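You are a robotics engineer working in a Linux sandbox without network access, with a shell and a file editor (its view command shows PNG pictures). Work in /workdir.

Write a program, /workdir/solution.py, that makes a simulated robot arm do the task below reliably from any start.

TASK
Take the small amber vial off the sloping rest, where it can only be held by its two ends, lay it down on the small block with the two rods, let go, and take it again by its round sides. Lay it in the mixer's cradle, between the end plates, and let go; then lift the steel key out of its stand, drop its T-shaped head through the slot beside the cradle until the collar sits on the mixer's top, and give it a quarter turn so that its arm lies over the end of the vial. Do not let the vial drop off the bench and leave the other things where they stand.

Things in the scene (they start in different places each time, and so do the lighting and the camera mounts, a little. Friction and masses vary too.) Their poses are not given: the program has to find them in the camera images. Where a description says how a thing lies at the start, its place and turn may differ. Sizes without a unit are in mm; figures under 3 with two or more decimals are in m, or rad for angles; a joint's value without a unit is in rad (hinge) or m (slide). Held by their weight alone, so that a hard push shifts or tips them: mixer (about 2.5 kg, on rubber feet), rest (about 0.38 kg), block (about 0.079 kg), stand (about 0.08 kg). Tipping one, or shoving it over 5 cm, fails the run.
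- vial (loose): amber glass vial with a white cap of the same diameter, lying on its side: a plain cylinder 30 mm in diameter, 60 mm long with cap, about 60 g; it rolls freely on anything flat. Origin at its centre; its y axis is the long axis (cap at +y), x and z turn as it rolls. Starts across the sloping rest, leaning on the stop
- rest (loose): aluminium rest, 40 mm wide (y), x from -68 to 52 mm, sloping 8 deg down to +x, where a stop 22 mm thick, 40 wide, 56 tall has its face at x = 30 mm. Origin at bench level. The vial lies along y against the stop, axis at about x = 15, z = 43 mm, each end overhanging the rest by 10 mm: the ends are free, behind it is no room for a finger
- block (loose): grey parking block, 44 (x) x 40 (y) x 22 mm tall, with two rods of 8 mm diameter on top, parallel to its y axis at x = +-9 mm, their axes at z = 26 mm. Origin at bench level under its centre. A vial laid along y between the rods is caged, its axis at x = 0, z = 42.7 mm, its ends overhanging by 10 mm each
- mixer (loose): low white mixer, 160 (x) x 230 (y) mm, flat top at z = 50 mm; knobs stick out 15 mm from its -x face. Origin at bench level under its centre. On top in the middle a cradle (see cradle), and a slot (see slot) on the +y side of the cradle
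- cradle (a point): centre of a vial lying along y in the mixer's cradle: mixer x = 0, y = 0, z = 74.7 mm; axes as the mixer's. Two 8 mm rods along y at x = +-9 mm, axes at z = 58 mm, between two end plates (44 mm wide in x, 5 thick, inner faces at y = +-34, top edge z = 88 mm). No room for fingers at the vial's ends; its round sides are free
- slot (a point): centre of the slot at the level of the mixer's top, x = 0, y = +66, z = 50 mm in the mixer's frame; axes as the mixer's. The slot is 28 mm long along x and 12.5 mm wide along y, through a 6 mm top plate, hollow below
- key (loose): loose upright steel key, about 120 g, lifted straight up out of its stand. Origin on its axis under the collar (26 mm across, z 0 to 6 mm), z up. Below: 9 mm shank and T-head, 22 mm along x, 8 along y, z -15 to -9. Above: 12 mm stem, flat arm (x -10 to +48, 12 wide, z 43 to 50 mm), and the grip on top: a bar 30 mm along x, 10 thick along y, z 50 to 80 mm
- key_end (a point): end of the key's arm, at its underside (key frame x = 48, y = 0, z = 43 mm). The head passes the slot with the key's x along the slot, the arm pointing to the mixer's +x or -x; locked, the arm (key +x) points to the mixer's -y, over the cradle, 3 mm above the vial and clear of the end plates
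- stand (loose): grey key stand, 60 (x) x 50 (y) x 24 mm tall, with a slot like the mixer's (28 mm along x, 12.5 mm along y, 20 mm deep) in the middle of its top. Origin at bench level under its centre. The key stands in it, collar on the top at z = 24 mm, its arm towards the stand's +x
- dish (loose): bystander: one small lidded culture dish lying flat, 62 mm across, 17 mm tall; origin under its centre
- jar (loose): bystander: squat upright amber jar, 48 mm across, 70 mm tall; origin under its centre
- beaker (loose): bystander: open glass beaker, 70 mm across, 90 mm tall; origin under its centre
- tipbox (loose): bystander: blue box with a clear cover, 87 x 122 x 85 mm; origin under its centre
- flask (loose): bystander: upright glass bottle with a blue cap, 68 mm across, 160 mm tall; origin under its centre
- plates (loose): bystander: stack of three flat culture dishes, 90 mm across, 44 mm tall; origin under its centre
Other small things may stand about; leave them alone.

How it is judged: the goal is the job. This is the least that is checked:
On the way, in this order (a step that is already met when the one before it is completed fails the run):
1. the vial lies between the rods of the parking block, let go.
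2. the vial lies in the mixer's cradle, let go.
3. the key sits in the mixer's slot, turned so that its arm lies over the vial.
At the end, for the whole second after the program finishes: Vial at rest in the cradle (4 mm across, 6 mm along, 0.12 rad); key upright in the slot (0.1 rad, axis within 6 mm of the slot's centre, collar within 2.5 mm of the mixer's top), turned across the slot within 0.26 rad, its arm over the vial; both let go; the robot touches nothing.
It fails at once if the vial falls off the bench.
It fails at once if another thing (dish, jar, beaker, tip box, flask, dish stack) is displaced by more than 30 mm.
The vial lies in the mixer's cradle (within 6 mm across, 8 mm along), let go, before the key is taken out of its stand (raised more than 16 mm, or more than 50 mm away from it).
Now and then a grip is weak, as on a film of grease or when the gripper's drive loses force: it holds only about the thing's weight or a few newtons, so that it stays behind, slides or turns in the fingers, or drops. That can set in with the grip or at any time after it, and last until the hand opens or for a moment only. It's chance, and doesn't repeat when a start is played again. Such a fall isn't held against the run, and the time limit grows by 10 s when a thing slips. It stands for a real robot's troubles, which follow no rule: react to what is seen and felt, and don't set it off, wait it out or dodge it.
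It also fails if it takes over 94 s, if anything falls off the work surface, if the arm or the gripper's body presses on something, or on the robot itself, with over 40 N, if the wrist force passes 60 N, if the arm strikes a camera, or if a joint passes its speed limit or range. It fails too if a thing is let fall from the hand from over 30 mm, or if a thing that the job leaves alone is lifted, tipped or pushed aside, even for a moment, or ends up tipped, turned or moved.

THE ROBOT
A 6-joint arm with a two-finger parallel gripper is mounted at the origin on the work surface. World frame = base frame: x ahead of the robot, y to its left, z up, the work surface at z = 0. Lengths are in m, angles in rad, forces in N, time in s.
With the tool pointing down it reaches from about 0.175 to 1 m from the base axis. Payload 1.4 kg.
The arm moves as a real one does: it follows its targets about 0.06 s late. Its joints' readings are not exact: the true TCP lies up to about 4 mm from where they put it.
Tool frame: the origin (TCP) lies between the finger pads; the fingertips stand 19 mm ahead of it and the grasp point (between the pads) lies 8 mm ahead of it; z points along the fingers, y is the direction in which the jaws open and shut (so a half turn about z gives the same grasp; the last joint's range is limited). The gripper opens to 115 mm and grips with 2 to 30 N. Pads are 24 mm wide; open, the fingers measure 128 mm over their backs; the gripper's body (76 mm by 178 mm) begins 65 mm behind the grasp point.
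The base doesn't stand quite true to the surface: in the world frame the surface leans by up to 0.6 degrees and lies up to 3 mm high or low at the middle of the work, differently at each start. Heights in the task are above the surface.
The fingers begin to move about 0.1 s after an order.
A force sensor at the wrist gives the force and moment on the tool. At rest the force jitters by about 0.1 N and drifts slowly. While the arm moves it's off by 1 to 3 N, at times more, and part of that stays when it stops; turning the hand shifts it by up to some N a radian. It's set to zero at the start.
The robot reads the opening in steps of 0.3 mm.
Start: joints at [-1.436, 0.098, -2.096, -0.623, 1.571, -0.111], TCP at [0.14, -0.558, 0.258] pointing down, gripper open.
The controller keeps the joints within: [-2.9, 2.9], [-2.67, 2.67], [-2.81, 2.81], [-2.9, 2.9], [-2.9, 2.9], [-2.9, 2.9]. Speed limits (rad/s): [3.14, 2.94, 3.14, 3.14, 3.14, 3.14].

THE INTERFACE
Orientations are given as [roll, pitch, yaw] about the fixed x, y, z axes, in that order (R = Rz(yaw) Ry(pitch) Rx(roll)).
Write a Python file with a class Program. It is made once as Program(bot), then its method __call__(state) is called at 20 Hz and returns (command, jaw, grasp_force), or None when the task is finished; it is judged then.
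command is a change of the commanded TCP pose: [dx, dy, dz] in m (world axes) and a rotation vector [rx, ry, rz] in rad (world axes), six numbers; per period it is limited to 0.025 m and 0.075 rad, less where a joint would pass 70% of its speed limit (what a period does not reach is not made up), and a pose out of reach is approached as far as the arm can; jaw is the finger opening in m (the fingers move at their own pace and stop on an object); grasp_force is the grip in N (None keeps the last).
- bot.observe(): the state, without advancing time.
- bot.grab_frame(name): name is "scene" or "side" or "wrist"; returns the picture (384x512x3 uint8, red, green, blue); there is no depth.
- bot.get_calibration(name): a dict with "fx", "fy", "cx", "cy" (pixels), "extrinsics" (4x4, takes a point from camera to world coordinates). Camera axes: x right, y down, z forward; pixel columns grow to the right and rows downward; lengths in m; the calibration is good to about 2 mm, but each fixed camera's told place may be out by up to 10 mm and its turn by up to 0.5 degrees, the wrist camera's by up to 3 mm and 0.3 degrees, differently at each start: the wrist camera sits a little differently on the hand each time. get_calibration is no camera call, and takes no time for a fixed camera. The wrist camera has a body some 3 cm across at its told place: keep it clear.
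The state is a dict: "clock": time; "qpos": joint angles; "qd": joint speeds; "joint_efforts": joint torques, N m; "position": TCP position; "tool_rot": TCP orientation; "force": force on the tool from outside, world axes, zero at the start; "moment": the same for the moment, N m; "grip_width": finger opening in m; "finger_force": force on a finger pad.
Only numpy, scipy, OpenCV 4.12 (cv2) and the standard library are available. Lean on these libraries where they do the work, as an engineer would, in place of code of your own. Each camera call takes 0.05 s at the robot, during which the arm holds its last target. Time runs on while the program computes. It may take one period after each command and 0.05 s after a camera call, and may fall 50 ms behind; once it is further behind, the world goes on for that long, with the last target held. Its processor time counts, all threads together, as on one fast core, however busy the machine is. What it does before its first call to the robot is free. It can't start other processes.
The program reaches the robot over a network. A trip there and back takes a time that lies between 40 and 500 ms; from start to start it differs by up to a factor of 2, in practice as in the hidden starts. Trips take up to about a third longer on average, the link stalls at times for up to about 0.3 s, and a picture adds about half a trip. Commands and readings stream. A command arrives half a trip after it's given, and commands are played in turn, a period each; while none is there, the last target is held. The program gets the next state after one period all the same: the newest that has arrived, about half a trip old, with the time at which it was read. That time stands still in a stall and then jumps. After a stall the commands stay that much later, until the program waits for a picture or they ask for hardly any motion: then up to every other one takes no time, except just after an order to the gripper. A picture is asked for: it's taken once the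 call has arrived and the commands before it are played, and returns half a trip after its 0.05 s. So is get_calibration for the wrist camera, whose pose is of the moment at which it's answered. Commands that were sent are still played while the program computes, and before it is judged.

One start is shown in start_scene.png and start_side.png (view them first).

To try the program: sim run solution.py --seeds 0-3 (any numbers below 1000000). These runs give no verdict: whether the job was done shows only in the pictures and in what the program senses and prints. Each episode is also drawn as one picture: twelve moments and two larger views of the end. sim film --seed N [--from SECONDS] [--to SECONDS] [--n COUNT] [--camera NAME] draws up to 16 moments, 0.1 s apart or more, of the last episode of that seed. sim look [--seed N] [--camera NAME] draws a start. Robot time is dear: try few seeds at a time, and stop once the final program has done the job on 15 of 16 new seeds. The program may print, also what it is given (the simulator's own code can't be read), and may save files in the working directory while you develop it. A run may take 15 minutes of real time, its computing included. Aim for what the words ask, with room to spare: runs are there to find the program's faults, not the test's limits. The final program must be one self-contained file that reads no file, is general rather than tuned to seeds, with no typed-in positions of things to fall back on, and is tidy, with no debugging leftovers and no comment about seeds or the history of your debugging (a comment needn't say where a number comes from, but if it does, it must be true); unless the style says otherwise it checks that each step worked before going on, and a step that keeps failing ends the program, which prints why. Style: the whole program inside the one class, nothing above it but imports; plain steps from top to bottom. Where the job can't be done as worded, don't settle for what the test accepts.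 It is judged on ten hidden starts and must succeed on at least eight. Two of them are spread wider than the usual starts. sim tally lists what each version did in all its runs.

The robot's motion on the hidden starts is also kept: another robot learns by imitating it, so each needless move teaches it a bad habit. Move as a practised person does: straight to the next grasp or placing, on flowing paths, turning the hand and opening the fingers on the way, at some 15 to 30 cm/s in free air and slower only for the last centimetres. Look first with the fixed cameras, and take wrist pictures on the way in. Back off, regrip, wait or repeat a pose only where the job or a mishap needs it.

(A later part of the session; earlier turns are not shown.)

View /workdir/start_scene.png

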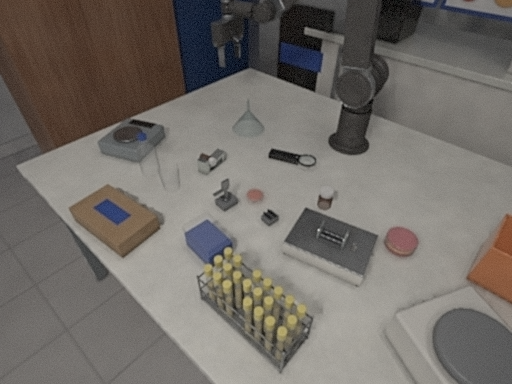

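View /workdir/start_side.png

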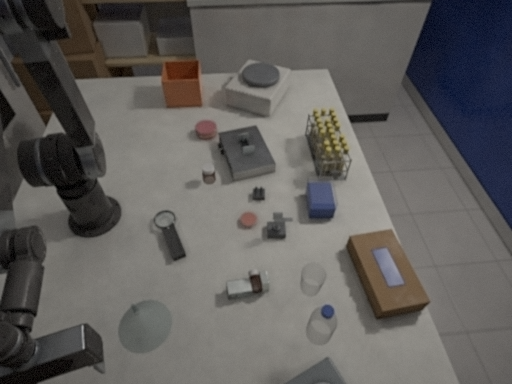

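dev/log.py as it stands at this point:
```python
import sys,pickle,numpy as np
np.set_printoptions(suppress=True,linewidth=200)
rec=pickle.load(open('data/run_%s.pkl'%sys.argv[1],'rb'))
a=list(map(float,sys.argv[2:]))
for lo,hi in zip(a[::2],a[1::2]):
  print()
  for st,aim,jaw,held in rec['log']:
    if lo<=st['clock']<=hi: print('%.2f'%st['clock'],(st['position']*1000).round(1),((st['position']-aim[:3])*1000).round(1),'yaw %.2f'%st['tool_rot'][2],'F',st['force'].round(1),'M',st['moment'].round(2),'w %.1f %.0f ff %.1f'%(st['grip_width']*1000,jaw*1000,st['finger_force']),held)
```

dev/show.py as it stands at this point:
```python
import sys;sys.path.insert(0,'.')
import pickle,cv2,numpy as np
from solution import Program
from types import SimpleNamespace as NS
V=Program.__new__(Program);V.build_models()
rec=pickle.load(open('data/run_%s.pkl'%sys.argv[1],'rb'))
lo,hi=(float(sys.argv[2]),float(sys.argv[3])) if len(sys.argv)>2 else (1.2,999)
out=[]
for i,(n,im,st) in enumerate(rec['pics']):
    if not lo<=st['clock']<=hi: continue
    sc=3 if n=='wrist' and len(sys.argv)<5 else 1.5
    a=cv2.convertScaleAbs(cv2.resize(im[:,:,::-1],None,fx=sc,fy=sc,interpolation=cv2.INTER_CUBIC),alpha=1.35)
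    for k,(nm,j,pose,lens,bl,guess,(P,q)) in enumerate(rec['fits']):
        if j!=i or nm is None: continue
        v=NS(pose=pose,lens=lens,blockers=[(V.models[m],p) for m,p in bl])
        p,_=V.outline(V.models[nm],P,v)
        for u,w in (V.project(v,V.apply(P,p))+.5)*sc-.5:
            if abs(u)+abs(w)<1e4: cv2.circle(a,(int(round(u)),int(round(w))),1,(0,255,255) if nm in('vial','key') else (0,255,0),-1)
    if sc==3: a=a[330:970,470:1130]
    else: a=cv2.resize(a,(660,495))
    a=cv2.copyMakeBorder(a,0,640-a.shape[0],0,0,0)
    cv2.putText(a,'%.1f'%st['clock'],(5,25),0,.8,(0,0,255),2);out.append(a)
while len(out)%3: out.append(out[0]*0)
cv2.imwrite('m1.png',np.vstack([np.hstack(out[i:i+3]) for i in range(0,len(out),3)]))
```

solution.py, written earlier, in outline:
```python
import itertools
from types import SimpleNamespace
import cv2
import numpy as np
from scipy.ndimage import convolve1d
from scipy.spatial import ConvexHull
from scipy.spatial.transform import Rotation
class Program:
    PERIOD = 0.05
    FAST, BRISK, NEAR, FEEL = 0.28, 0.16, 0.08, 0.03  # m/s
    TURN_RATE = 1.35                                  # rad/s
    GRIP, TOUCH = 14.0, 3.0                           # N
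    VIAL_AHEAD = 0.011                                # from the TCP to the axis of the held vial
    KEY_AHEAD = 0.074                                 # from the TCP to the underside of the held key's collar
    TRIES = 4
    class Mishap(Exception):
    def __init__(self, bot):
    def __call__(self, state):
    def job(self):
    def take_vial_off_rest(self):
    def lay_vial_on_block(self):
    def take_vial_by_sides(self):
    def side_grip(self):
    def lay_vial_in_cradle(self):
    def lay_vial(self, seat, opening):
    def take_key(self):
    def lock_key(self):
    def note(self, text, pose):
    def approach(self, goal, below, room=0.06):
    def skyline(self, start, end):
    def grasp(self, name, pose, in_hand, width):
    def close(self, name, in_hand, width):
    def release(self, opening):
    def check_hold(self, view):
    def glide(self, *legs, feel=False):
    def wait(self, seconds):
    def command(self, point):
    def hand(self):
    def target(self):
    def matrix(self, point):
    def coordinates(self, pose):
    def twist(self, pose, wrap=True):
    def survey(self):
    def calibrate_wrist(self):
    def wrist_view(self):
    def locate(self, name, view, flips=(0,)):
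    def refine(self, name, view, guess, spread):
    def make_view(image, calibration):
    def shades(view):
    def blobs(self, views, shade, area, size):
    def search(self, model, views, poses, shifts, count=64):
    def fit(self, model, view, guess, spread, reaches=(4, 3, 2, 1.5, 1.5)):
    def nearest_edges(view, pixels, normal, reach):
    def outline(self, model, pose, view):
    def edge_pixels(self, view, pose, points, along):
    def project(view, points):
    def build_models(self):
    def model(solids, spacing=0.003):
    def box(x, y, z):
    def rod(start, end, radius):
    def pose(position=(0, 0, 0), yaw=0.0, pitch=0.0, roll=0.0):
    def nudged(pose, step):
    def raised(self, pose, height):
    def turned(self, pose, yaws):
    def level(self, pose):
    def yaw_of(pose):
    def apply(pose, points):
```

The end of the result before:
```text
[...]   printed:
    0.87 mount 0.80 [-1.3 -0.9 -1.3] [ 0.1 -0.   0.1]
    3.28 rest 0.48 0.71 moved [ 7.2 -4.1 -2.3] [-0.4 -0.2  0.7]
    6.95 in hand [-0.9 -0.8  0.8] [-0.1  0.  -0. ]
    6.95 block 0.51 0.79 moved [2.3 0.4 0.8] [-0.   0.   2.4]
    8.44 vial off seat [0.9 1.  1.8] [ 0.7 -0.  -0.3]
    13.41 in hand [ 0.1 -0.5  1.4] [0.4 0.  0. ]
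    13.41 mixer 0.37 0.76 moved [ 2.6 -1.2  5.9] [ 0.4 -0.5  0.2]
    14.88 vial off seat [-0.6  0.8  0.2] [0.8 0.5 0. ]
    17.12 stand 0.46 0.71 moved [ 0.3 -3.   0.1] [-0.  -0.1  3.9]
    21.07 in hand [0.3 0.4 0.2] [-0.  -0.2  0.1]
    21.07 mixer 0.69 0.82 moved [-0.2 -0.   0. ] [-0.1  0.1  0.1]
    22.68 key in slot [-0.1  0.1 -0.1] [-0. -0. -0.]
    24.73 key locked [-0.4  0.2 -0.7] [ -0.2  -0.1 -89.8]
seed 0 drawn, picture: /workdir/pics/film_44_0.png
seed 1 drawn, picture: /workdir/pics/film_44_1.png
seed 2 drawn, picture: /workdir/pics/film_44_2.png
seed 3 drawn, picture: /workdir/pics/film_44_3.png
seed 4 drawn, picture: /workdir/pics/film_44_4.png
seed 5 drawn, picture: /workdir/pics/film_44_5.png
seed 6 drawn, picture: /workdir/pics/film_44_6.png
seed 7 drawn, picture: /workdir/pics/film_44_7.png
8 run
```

```bash
cd /workdir; python3 dev/log.py 6 4.9 9; python3 dev/log.py 4 19.2 30; python3 dev/log.py 0 22.9 24.3; python3 dev/show.py 2; cp m1.png m2.png;  python3 -c "
import pickle,numpy as np
for s in range(8):
  l=pickle.load(open('data/run_%d.pkl'%s,'rb'))['log']
  print(s,[(round(st['clock'],2),round(st['finger_force'],1)) for st,a,j,h in l if h and st['finger_force']<13][:20])"
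```

View /workdir/m2.png

View /workdir/pics/film_44_4.png

View /workdir/pics/film_44_6.png

```text

4.91 [ 638.1 -249.9   55.7] [-0.5  1.   2.5] yaw -0.18 F [-0.5  0.1 -0.5] M [ 0.    0.01 -0.01] w 78.1 78 ff 0.0 None
4.96 [ 638.3 -250.1   53.8] [-0.2  0.9  0.7] yaw -0.18 F [-0.7 -0.  -0.2] M [ 0.    0.01 -0.01] w 78.1 78 ff 0.0 None
5.01 [ 638.6 -250.2   53.1] [ 0.1  0.7 -0. ] yaw -0.18 F [-0.6 -0.1 -0.1] M [-0.    0.02 -0.02] w 78.1 0 ff 0.0 None
5.07 [ 638.9 -250.4   53.1] [ 0.4  0.5 -0. ] yaw -0.18 F [-0.8 -0.2  0.1] M [ 0.01  0.02 -0.03] w 78.1 0 ff 0.0 None
5.11 [ 639.1 -250.5   53.2] [0.6 0.4 0.1] yaw -0.18 F [-0.5 -0.2  0. ] M [ 0.    0.01 -0.02] w 78.1 0 ff 0.0 None
5.16 [ 639.2 -250.5   53.3] [0.6 0.4 0.2] yaw -0.18 F [-0.7 -0.1  0.1] M [ 0.    0.02 -0.01] w 78.1 0 ff 0.0 None
5.20 [ 639.1 -250.5   53.3] [0.6 0.4 0.2] yaw -0.18 F [-0.9 -0.1  0. ] M [ 0.01  0.02 -0.01] w 78.1 0 ff 0.0 None
5.24 [ 639.1 -250.5   53.3] [0.6 0.4 0.1] yaw -0.18 F [-0.9 -0.2  0.1] M [ 0.01  0.02 -0.02] w 76.3 0 ff 0.0 None
5.32 [ 639.2 -250.6   53.3] [0.6 0.4 0.2] yaw -0.18 F [-0.7 -0.1  0.1] M [ 0.01  0.01 -0.02] w 67.0 0 ff 0.0 None
5.36 [ 639.2 -250.6   53.3] [0.6 0.4 0.2] yaw -0.18 F [-0.8 -0.1 -0. ] M [ 0.    0.01 -0.01] w 60.7 0 ff 0.0 None
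5.40 [ 639.1 -250.6   53.3] [0.6 0.4 0.2] yaw -0.18 F [-1.   0.   0.2] M [ 0.03  0.04 -0.02] w 60.0 0 ff 14.0 None
5.44 [ 639.1 -250.6   53.3] [0.6 0.3 0. ] yaw -0.18 F [-0.8  0.1  0.1] M [ 0.03  0.02 -0.02] w 60.0 0 ff 14.0 vial
5.52 [ 639.1 -250.7   53.3] [ 0.6  0.3 -0.7] yaw -0.18 F [-0.7 -0.   0.2] M [ 0.02  0.   -0.02] w 60.0 0 ff 14.0 vial
5.57 [ 639.  -250.7   53.3] [ 0.5  0.2 -2.5] yaw -0.18 F [-1.   0.   0.4] M [ 0.06  0.04 -0.01] w 60.0 0 ff 10.5 vial
5.61 [ 639.1 -250.8   53.3] [ 0.5  0.2 -6. ] yaw -0.18 F [-0.9  0.   0.3] M [ 0.04  0.03 -0.01] w 60.0 0 ff 2.7 vial
5.66 [ 639.  -250.8   53.3] [  0.5   0.1 -11.7] yaw -0.18 F [-0.6 -0.1  0. ] M [ 0.02  0.   -0.01] w 60.0 0 ff 1.8 vial
5.71 [ 639.1 -250.8   53.6] [  0.5   0.1 -19.5] yaw -0.18 F [-0.7 -0.1 -0.2] M [ 0.02  0.   -0.01] w 60.0 0 ff 1.7 vial
5.76 [ 638.8 -250.8   54.5] [  0.3   0.1 -28.8] yaw -0.19 F [-1.2 -0.  -0.4] M [-0.    0.02 -0.02] w 60.0 0 ff 1.7 vial
5.81 [ 638.5 -250.7   57. ] [  0.1  -0.  -38. ] yaw -0.19 F [-1.1 -0.3 -0.6] M [-0.01  0.01 -0.02] w 60.0 0 ff 1.7 vial
5.86 [ 638.  -250.5   61.6] [  0.4  -0.9 -44.9] yaw -0.19 F [-1.  -0.1 -1.2] M [-0.01  0.01 -0.01] w 60.0 0 ff 1.7 vial
5.90 [ 637.8 -250.4   67.5] [  1.7  -3.1 -49.2] yaw -0.19 F [-0.6  0.1 -1.1] M [ 0.01  0.01 -0.02] w 60.0 0 ff 1.7 vial
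5.96 [ 637.7 -250.3   79. ] [  4.3  -7.1 -45.6] yaw -0.19 F [-0.7  0.1 -0.4] M [ 0.01  0.01 -0.02] w 59.7 0 ff 1.4 vial
5.99 [ 637.8 -250.4   87.1] [  4.4  -7.1 -37.6] yaw -0.18 F [-0.7  0.7 -0.4] M [ 0.01  0.01 -0.02] w 50.0 0 ff 0.0 vial

19.21 [ 591.5 -146.4  103.3] [-0.7 -1.   5.2] yaw -0.10 F [ 0.2 -0.3 -0.2] M [ 0.01 -0.02  0.01] w 29.8 30 ff 0.0 None
19.26 [ 591.3 -146.3   99.8] [-0.9 -0.9  2.2] yaw -0.10 F [ 0.2 -0.4 -0.6] M [ 0.01 -0.01  0.  ] w 29.8 30 ff 0.0 None
19.30 [ 591.3 -146.3   98. ] [-0.9 -0.9  0.5] yaw -0.10 F [ 0.8 -0.4 -0.3] M [ 0.02 -0.03  0.01] w 29.8 30 ff 0.0 None
19.36 [ 591.6 -146.4   96.9] [-0.6 -1.  -0.6] yaw -0.10 F [ 0.4 -0.1 -0.1] M [-0.   -0.02  0.  ] w 29.8 30 ff 0.0 None
19.41 [ 591.9 -146.4   96.9] [-0.3 -0.9 -0.6] yaw -0.10 F [ 0.4 -0.2  0. ] M [ 0.01 -0.02 -0.  ] w 29.8 0 ff 0.0 None
19.46 [ 592.1 -146.3   97. ] [-0.1 -0.9 -0.4] yaw -0.10 F [ 0.4 -0.   0.1] M [ 0.01 -0.02  0.  ] w 29.8 0 ff 0.0 None
19.51 [ 592.2 -146.2   97.1] [-0.  -0.8 -0.4] yaw -0.10 F [ 0.4 -0.2  0.2] M [-0.   -0.02 -0.  ] w 29.8 0 ff 0.0 None
19.55 [ 592.2 -146.1   97.2] [ 0.1 -0.7 -0.3] yaw -0.10 F [ 0.5 -0.1  0.1] M [ 0.01 -0.03  0.01] w 29.8 0 ff 0.0 None
19.62 [ 592.3 -145.9   97.4] [ 0.1 -0.5 -0. ] yaw -0.10 F [ 0.6 -0.   0.2] M [ 0.02 -0.03  0.01] w 28.8 0 ff 0.0 None
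19.66 [ 592.4 -145.9   97.5] [ 0.2 -0.5  0.1] yaw -0.10 F [ 0.4 -0.   0.2] M [ 0.01 -0.03  0.  ] w 24.6 0 ff 0.0 None
19.72 [ 592.4 -145.9   97.6] [ 0.2 -0.4  0.1] yaw -0.10 F [ 0.4 -0.1  0.2] M [ 0.02 -0.03  0.  ] w 16.7 0 ff 0.0 None
19.76 [ 592.4 -145.8   97.6] [ 0.2 -0.4  0.1] yaw -0.10 F [ 1.4  1.7 -0.1] M [ 0.14 -0.15  0.01] w 10.1 0 ff 1.5 None
19.81 [ 592.4 -145.8   97.6] [ 0.2 -0.4  0.1] yaw -0.10 F [ 0.4 -0.2 -0.1] M [ 0.   -0.02 -0.01] w 10.1 0 ff 14.0 None
19.86 [ 592.4 -145.8   97.6] [ 0.2 -0.4 -0. ] yaw -0.10 F [ 0.4 -0.2 -0. ] M [-0.01 -0.01 -0.  ] w 10.1 0 ff 14.0 key
19.91 [ 592.4 -145.8   97.6] [ 0.2 -0.4 -0.7] yaw -0.10 F [ 0.4 -0.2  0.1] M [-0.03 -0.05  0.  ] w 10.1 0 ff 14.0 key
19.96 [ 592.3 -145.8   97.6] [ 0.2 -0.4 -2.6] yaw -0.10 F [0.6 0.3 0.4] M [ 0.08 -0.05  0.01] w 10.1 0 ff 14.0 key
20.01 [ 592.3 -145.8   97.6] [ 0.2 -0.4 -6.1] yaw -0.10 F [0.5 0.  0.1] M [ 0.06 -0.04  0.  ] w 10.1 0 ff 3.6 key
20.06 [ 592.3 -145.8   97.7] [  0.2  -0.4 -11.6] yaw -0.10 F [ 0.5 -0.  -0.2] M [ 0.05 -0.03 -0.  ] w 10.1 0 ff 2.8 key
20.10 [ 592.3 -145.8   98.1] [  0.1  -0.4 -19.3] yaw -0.10 F [ 0.5 -0.1 -0.4] M [ 0.01 -0.03  0.  ] w 10.1 0 ff 2.8 key
20.17 [ 591.6 -145.6   99.9] [ -0.5  -0.2 -27.9] yaw -0.10 F [ 0.9 -0.3 -0.3] M [-0.03 -0.04  0.01] w 10.1 0 ff 2.7 key
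20.21 [ 591.2 -145.4  102.5] [ -1.   -0.  -37.3] yaw -0.10 F [ 0.7 -0.2 -0.7] M [-0.03 -0.02  0.  ] w 10.1 0 ff 2.7 key
20.26 [ 590.5 -145.2  107.7] [ -1.7   0.  -44.9] yaw -0.10 F [ 0.6 -0.  -1.3] M [-0.02 -0.02  0.01] w 10.1 0 ff 2.7 key
20.31 [ 590.  -145.   115.7] [ -2.   -0.9 -49.5] yaw -0.10 F [ 0.5 -0.5 -0.9] M [-0.02 -0.03  0.01] w 10.1 0 ff 2.7 key
20.36 [ 590.  -145.   126.4] [ -1.8  -3.6 -50. ] yaw -0.10 F [ 0.4 -0.5 -0.5] M [-0.   -0.01 -0.  ] w 9.7 0 ff 2.7 key
20.41 [ 590.3 -145.   139.3] [ -1.6  -3.6 -37.1] yaw -0.10 F [ 1.1 -0.4 -0.3] M [ 0.   -0.03 -0.  ] w 3.5 0 ff 0.0 key

22.90 [520.6 166.2 161.5] [-0.1  0.5 18. ] yaw -0.24 F [-0.8  0.4 -1.2] M [0.04 0.01 0.01] w 10.1 0 ff 14.0 key
22.96 [520.7 166.4 157. ] [ 0.1  0.7 15. ] yaw -0.24 F [-1.3  0.  -1.4] M [0.01 0.01 0.01] w 10.1 0 ff 14.0 key
22.99 [520.7 166.4 154.8] [ 0.1  0.7 14.3] yaw -0.24 F [-1.4  0.  -1.3] M [0.01 0.02 0.  ] w 10.1 0 ff 14.0 key
23.05 [520.5 166.4 151.3] [-0.1  0.7 12.3] yaw -0.24 F [-1.4 -0.4 -0.7] M [0.01 0.03 0.01] w 10.1 0 ff 14.0 key
23.11 [520.4 166.4 148.2] [-0.2  0.7 10.7] yaw -0.24 F [-1.2 -0.1 -1. ] M [ 0.    0.02 -0.  ] w 10.1 0 ff 14.0 key
23.16 [520.3 166.3 146. ] [-0.3  0.7 10. ] yaw -0.24 F [-1.2  0.  -1.2] M [0.01 0.02 0.  ] w 10.1 0 ff 14.0 key
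23.20 [520.4 166.3 144.4] [-0.2  0.7 10. ] yaw -0.24 F [-1.4  0.  -1.1] M [0.01 0.04 0.01] w 10.1 0 ff 14.0 key
23.25 [520.5 166.3 142.9] [-0.1  0.6  9.9] yaw -0.24 F [-1.  -0.1 -1. ] M [0.01 0.03 0.  ] w 10.1 0 ff 14.0 key
23.30 [520.7 166.3 141.6] [ 0.1  0.6 10.1] yaw -0.24 F [-0.9 -0.1 -0.8] M [0.01 0.02 0.01] w 10.1 0 ff 14.0 key
23.36 [520.9 166.2 140.1] [ 0.2  0.5 10. ] yaw -0.24 F [-0.8 -0.1 -1. ] M [0.01 0.04 0.  ] w 10.1 0 ff 14.0 key
23.40 [520.9 166.2 139. ] [ 0.3  0.5 10. ] yaw -0.24 F [-0.9 -0.2 -0.9] M [0.01 0.03 0.02] w 10.1 0 ff 14.0 key
23.45 [521.  166.1 137.5] [0.3 0.4 9.4] yaw -0.24 F [-1.1 -0.1 -0.9] M [0.   0.03 0.01] w 10.1 0 ff 14.0 key
23.50 [520.9 166.  136. ] [0.3 0.3 8.4] yaw -0.24 F [-1.   0.2 -1.1] M [0.01 0.03 0.  ] w 10.1 0 ff 14.0 key
23.53 [520.9 166.  134.9] [0.3 0.3 7.6] yaw -0.24 F [-0.8  0.1 -1.2] M [0.01 0.03 0.01] w 10.1 0 ff 14.0 key
23.61 [520.8 165.9 132.4] [0.2 0.2 5.3] yaw -0.24 F [-0.8 -0.3 -1.2] M [-0.    0.02  0.  ] w 10.1 0 ff 14.0 key
23.64 [520.8 165.9 131.4] [0.1 0.2 4.3] yaw -0.24 F [-1.1 -0.2 -1.2] M [0.   0.03 0.01] w 10.1 0 ff 14.0 key
23.70 [520.7 165.9 129.6] [0.  0.2 2.5] yaw -0.24 F [-1.4 -0.2 -0.9] M [0.01 0.03 0.01] w 10.1 0 ff 14.0 key
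23.76 [520.6 165.8 128.2] [-0.   0.1  1.1] yaw -0.24 F [-1.  -0.1 -1. ] M [0.01 0.04 0.01] w 10.1 0 ff 14.0 key
23.80 [520.5 165.8 127.4] [-0.1  0.1  0.3] yaw -0.24 F [-0.8 -0.1 -1.2] M [0.   0.04 0.01] w 10.1 0 ff 14.0 key
23.81 [520.5 165.8 127.2] [-0.1  0.1  0.1] yaw -0.24 F [-0.8 -0.1 -1.2] M [0.   0.03 0.01] w 10.1 0 ff 14.0 key
23.90 [520.5 165.8 126.6] [-0.1  0.2 -0.5] yaw -0.24 F [-0.9 -0.1 -1.2] M [0.   0.03 0.  ] w 10.1 0 ff 14.0 key
23.95 [520.6 165.8 126.6] [ 0.   0.2 -0.5] yaw -0.24 F [-0.7 -0.2 -1.1] M [0.01 0.02 0.  ] w 10.1 0 ff 14.0 key
24.00 [520.6 165.8 126.7] [ 0.   0.2 -0.4] yaw -0.24 F [-1.1 -0.3 -1.1] M [0.01 0.03 0.01] w 10.1 0 ff 14.0 key
24.06 [520.6 165.8 126.7] [ 0.   0.2 -0.4] yaw -0.25 F [-1.  -0.1 -1.4] M [0.   0.03 0.02] w 10.1 0 ff 14.0 key
24.06 [520.6 165.8 126.7] [ 0.1  0.2 -0.4] yaw -0.25 F [-1.  -0.1 -1.4] M [0.   0.03 0.02] w 10.1 0 ff 14.0 key
24.06 [520.6 165.8 126.7] [ 0.1  0.2 -0.4] yaw -0.25 F [-1.  -0.1 -1.4] M [0.   0.03 0.02] w 10.1 0 ff 14.0 key
24.06 [520.6 165.8 126.7] [ 0.1  0.2 -0.4] yaw -0.25 F [-1.  -0.1 -1.4] M [0.   0.03 0.02] w 10.1 0 ff 14.0 key
24.06 [520.6 165.8 126.7] [ 0.1  0.2 -0.4] yaw -0.25 F [-1.  -0.1 -1.4] M [0.   0.03 0.02] w 10.1 0 ff 14.0 key
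24.30 [520.6 165.7 126.6] [ 0.2  0.1 -0.4] yaw -0.43 F [-0.7 -0.1 -1.1] M [ 0.01  0.03 -0.01] w 10.1 0 ff 14.0 key
0 []
1 []
2 []
3 []
4 [(20.01, 3.6), (20.06, 2.8), (20.1, 2.8), (20.17, 2.7), (20.21, 2.7), (20.26, 2.7), (20.31, 2.7), (20.36, 2.7), (20.41, 0.0)]
5 []
6 [(5.57, 10.5), (5.61, 2.7), (5.66, 1.8), (5.71, 1.7), (5.76, 1.7), (5.81, 1.7), (5.86, 1.7), (5.9, 1.7), (5.96, 1.4), (5.99, 0.0)]
7 []
```

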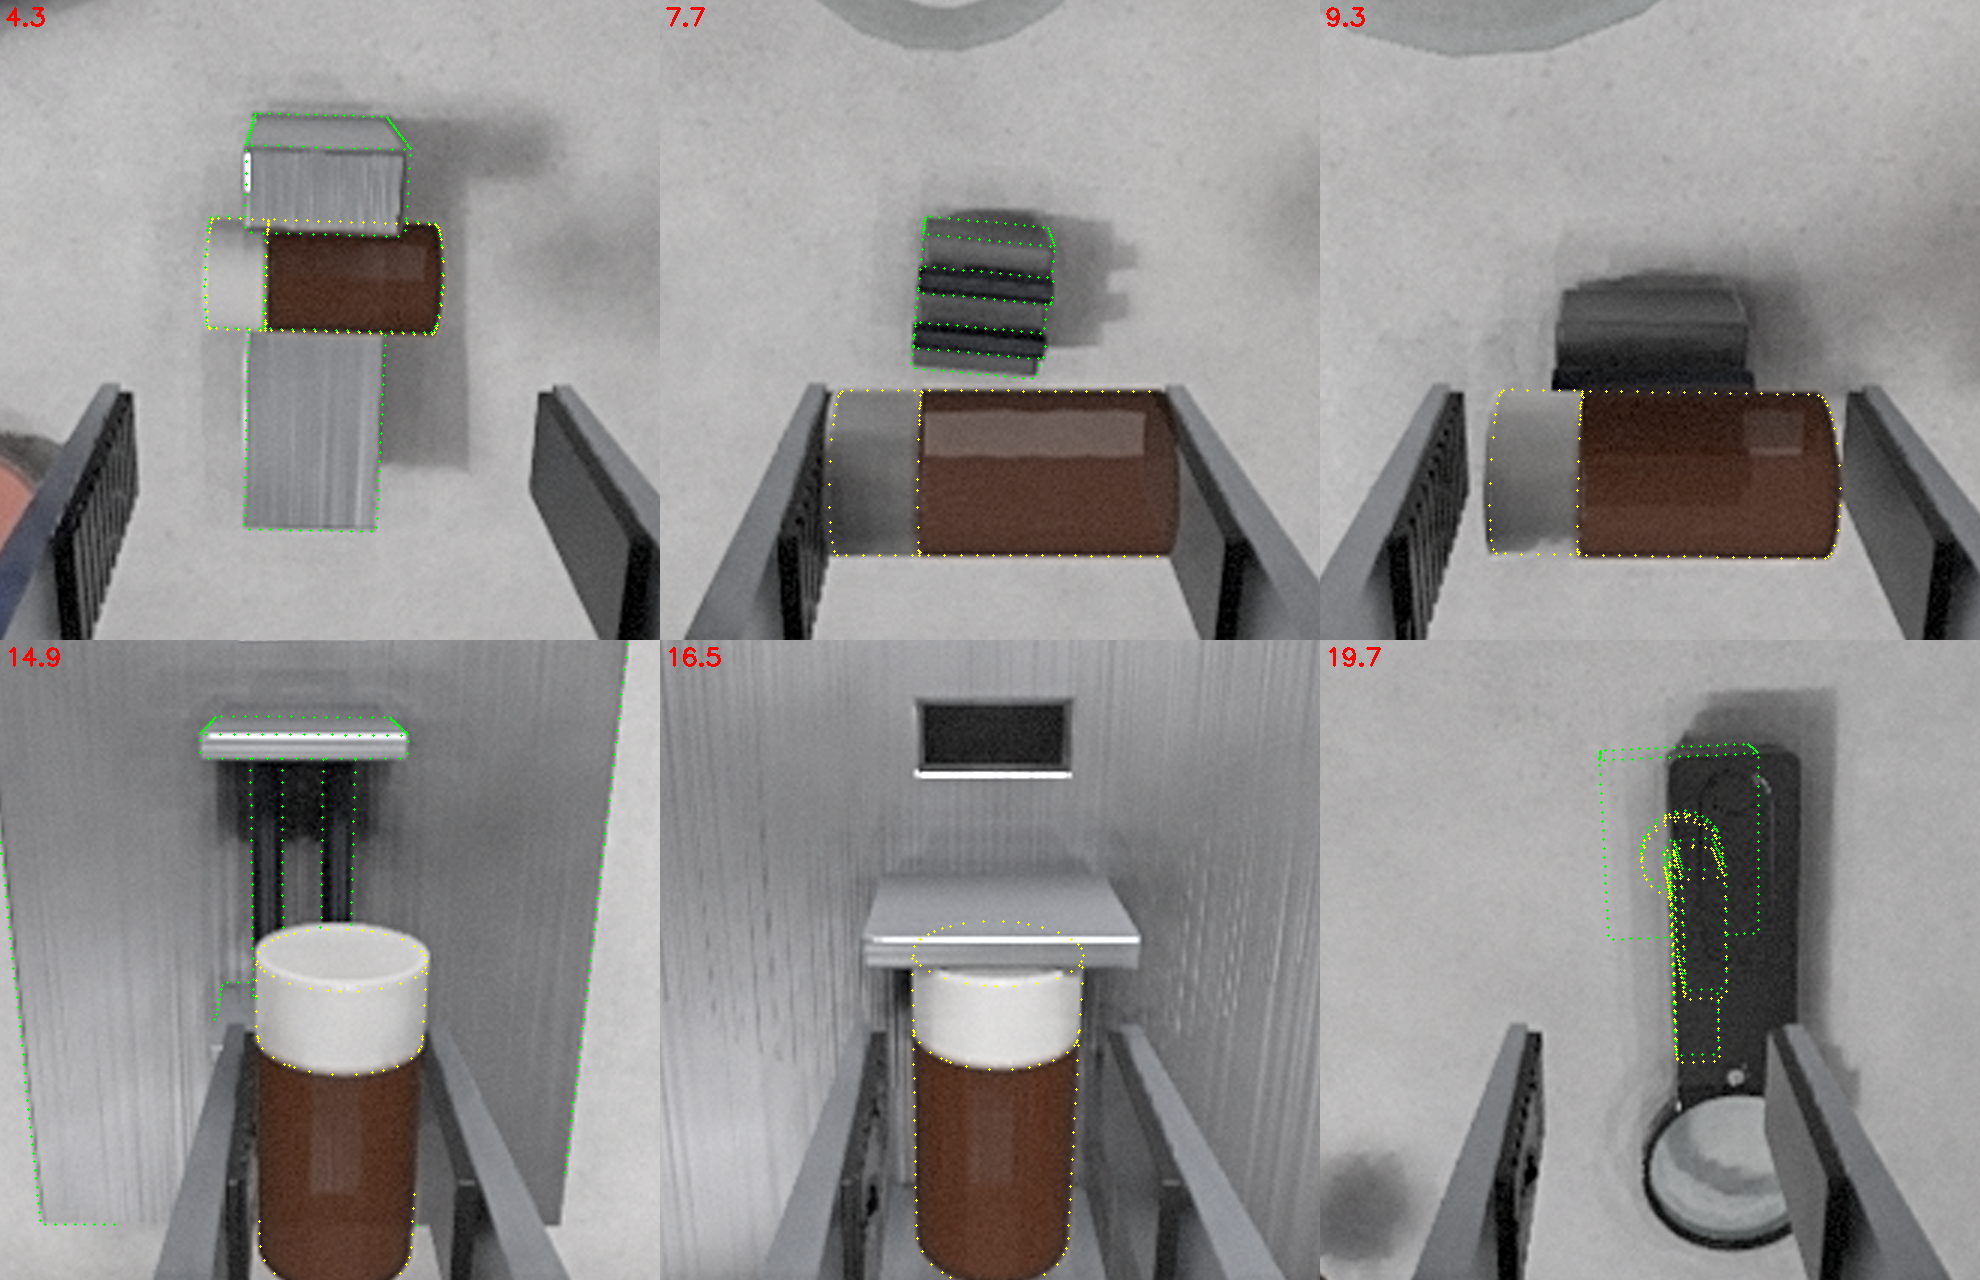

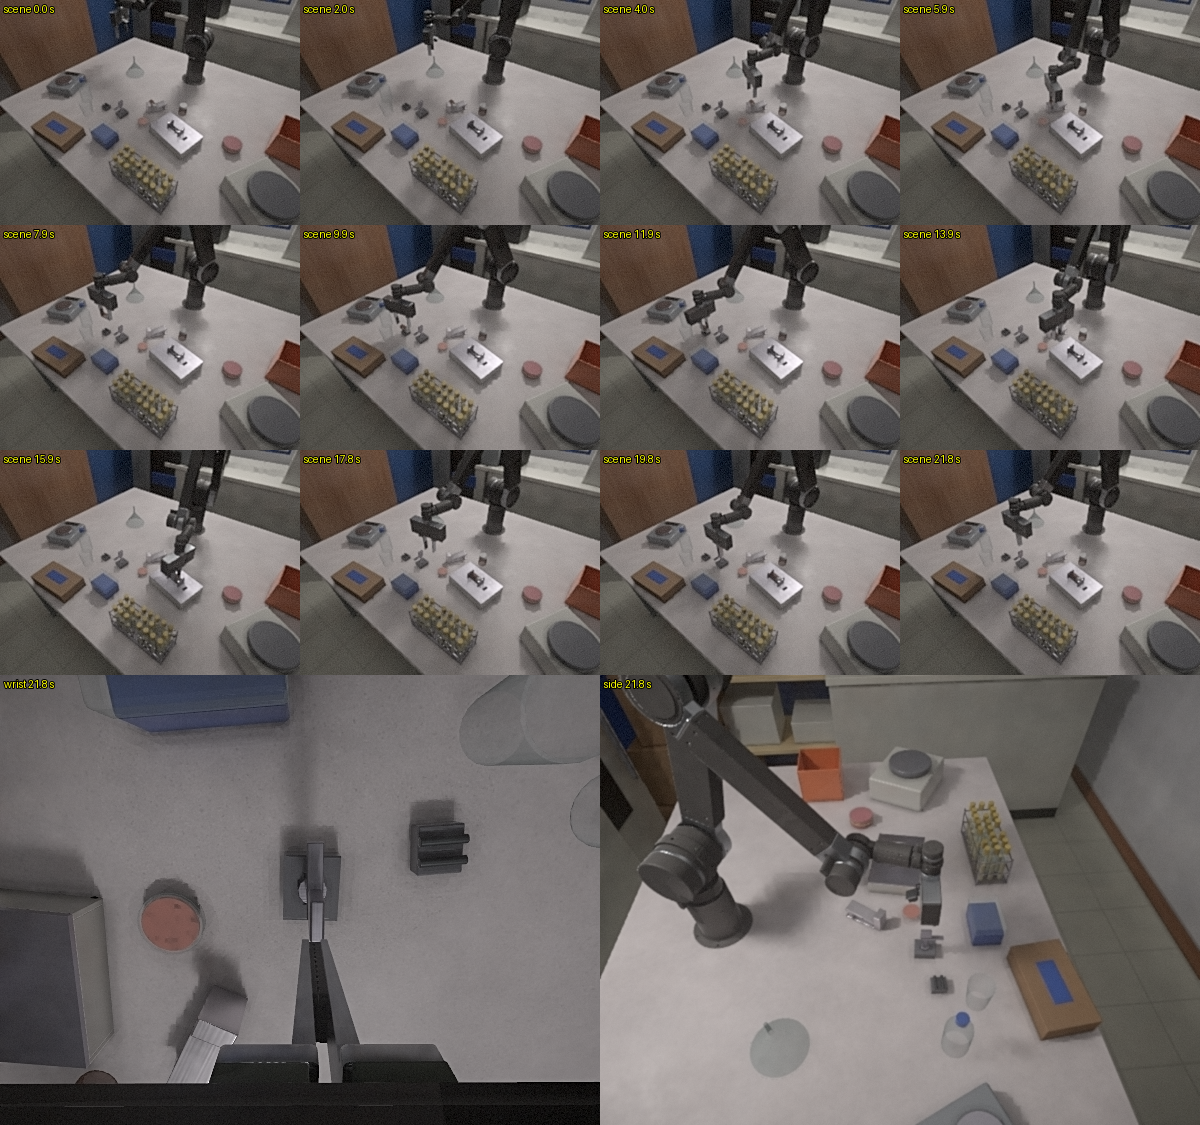

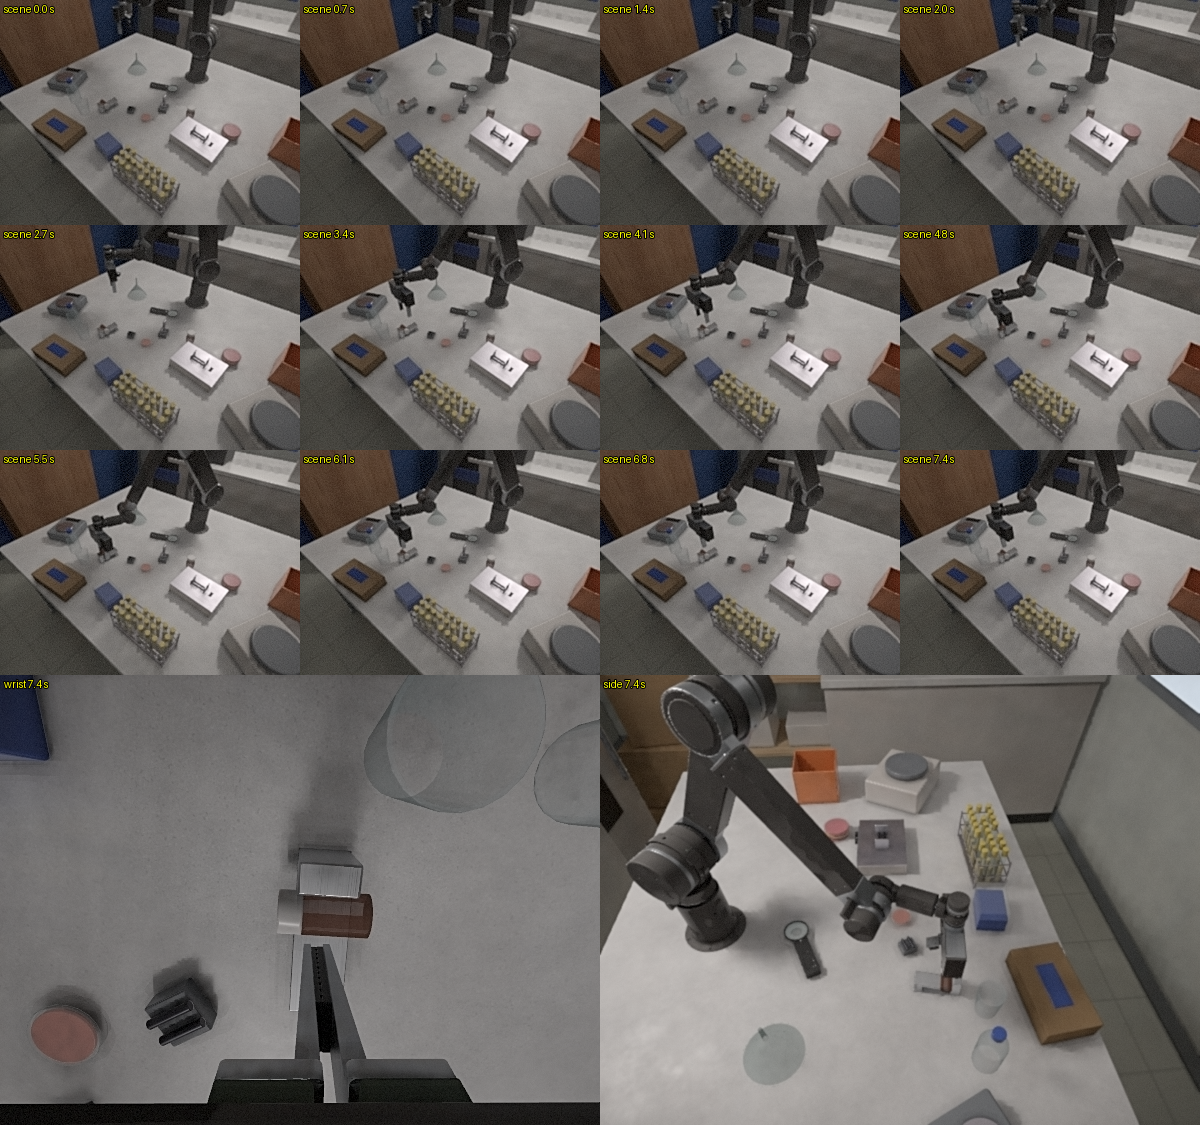

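```bash
cd /workdir; cat > dev/t8.py <<'E'
import sys;sys.path.insert(0,'.')
import pickle,cv2,numpy as np
from solution import Program
from types import SimpleNamespace as NS
V=Program.__new__(Program);V.build_models()
rec=pickle.load(open('data/run_2.pkl','rb'))
V.bot=NS(grab_frame=lambda n:[p[1] for p in rec['pics'] if p[0]==n][0],get_calibration=lambda n:rec['cal'][n])
V.survey()
area=V.grid(.3,.54,.006)+(.55,0,.015)
c=V.blobs(V.fixed_views,'grey',area,7)
a=np.hstack([cv2.resize(np.vstack([v.image[120:270,150:400,::-1],np.dstack([v.shades['grey'][120:270,150:400]*255]*3).astype(np.uint8)]),None,fx=3,fy=3,interpolation=cv2.INTER_CUBIC) for v in V.fixed_views])
for _ in range(10):
    sp=np.unravel_index(c.argmax(),c.shape)
    p,sc=V.search(V.models['stand'],V.fixed_views,[V.pose(area[sp]*(1,1,0),y) for y in np.arange(-1.5,1.6,.25)],V.grid(.018,.018,.003))
    e=[V.search(V.models['stand'],[v],V.turned(p,(-.1,0,.1)),V.grid(.0045,.0045,.0015),128)[1] for v in V.fixed_views]
    print(area[sp].round(3),c[sp].round(2),round(sc,2),np.round(e,2));c[np.linalg.norm(area-area[sp],axis=2)<.045]=-1
vs,l=pickle.load(open('data/tour_13.pkl','rb'))
b=[]
for i in (4,5):
    im,cal,st=vs[i];v=V.make_view(im,cal);im=cv2.convertScaleAbs(cv2.resize(im[:,:,::-1],(1024,768)),alpha=1.4)
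    t=np.linspace(0,6.3,80)
    for r,z in [(34,0),(34,100),(34,115),(18,140),(18,160)]:
        for u,w in V.project(v,np.c_[.639+r/1000*np.cos(t),-.436+r/1000*np.sin(t),0*t+z/1000])*2: cv2.circle(im,(int(u),int(w)),1,(0,255,0),-1)
    b.append(im[:,274:])
cv2.imwrite('m1.png',np.vstack([a,np.hstack(b)]))
E
python3 dev/t8.py
```

View /workdir/m1.png

```text
[ 0.586 -0.264  0.015] 0.6 0.11 [0.07 0.24]
[ 0.292 -0.156  0.015] 0.43 0.18 [0.07 0.34]
[0.64  0.468 0.015] 0.39 0.13 [0.19 0.12]
[0.514 0.54  0.015] 0.39 0.13 [0.26 0.05]
[0.562 0.276 0.015] 0.38 0.2 [0.13 0.3 ]
[0.298 0.54  0.015] 0.3 0.12 [0.15 0.1 ]
[ 0.274 -0.09   0.015] 0.29 0.1 [0.11 0.18]
[ 0.496 -0.012  0.015] 0.29 0.22 [0.32 0.31]
[0.616 0.144 0.015] 0.23 0.09 [-0.02  0.18]
[0.502 0.042 0.015] 0.22 0.23 [0.41 0.19]
```

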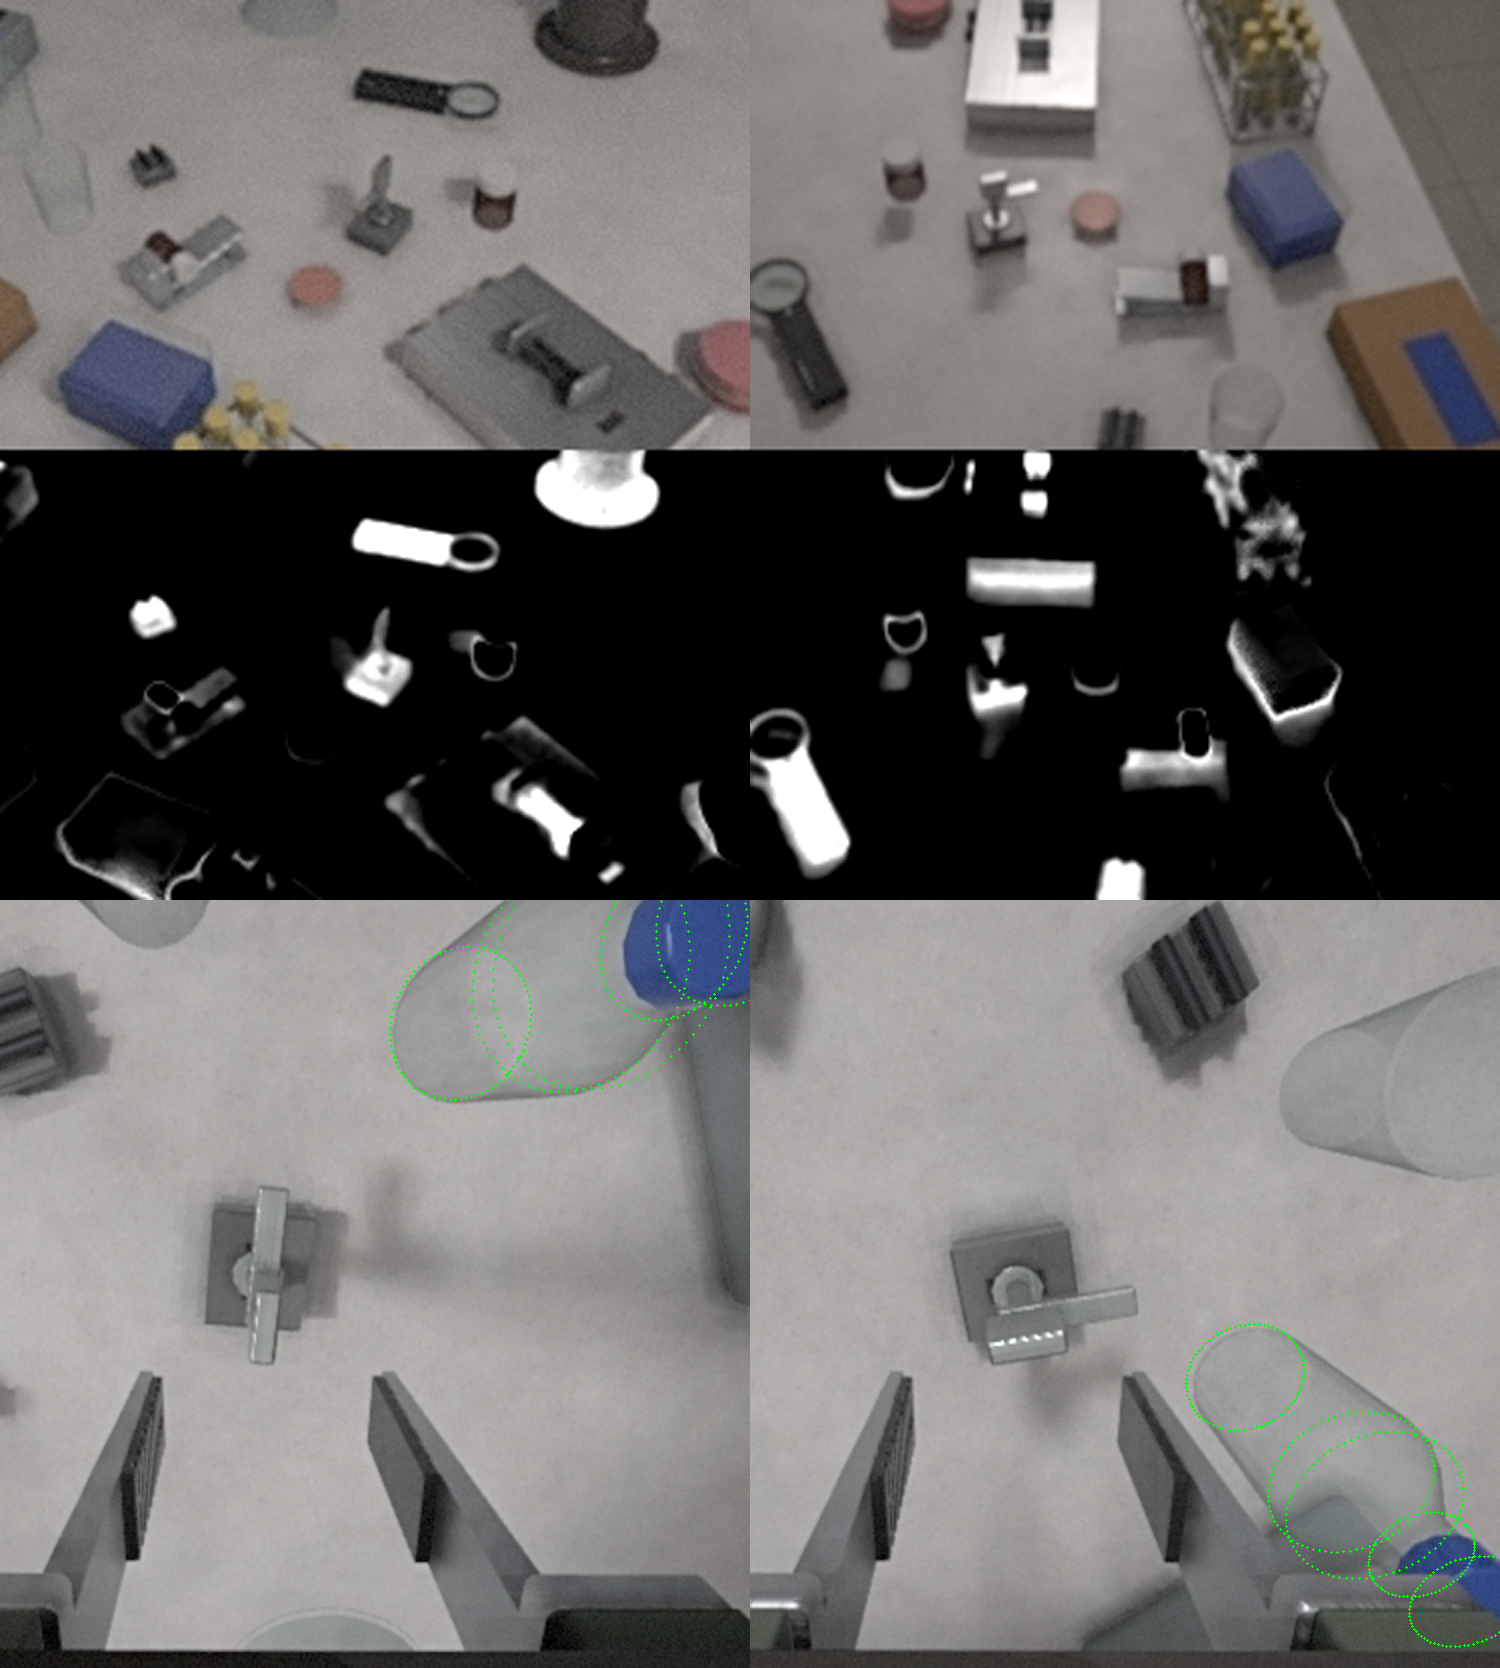

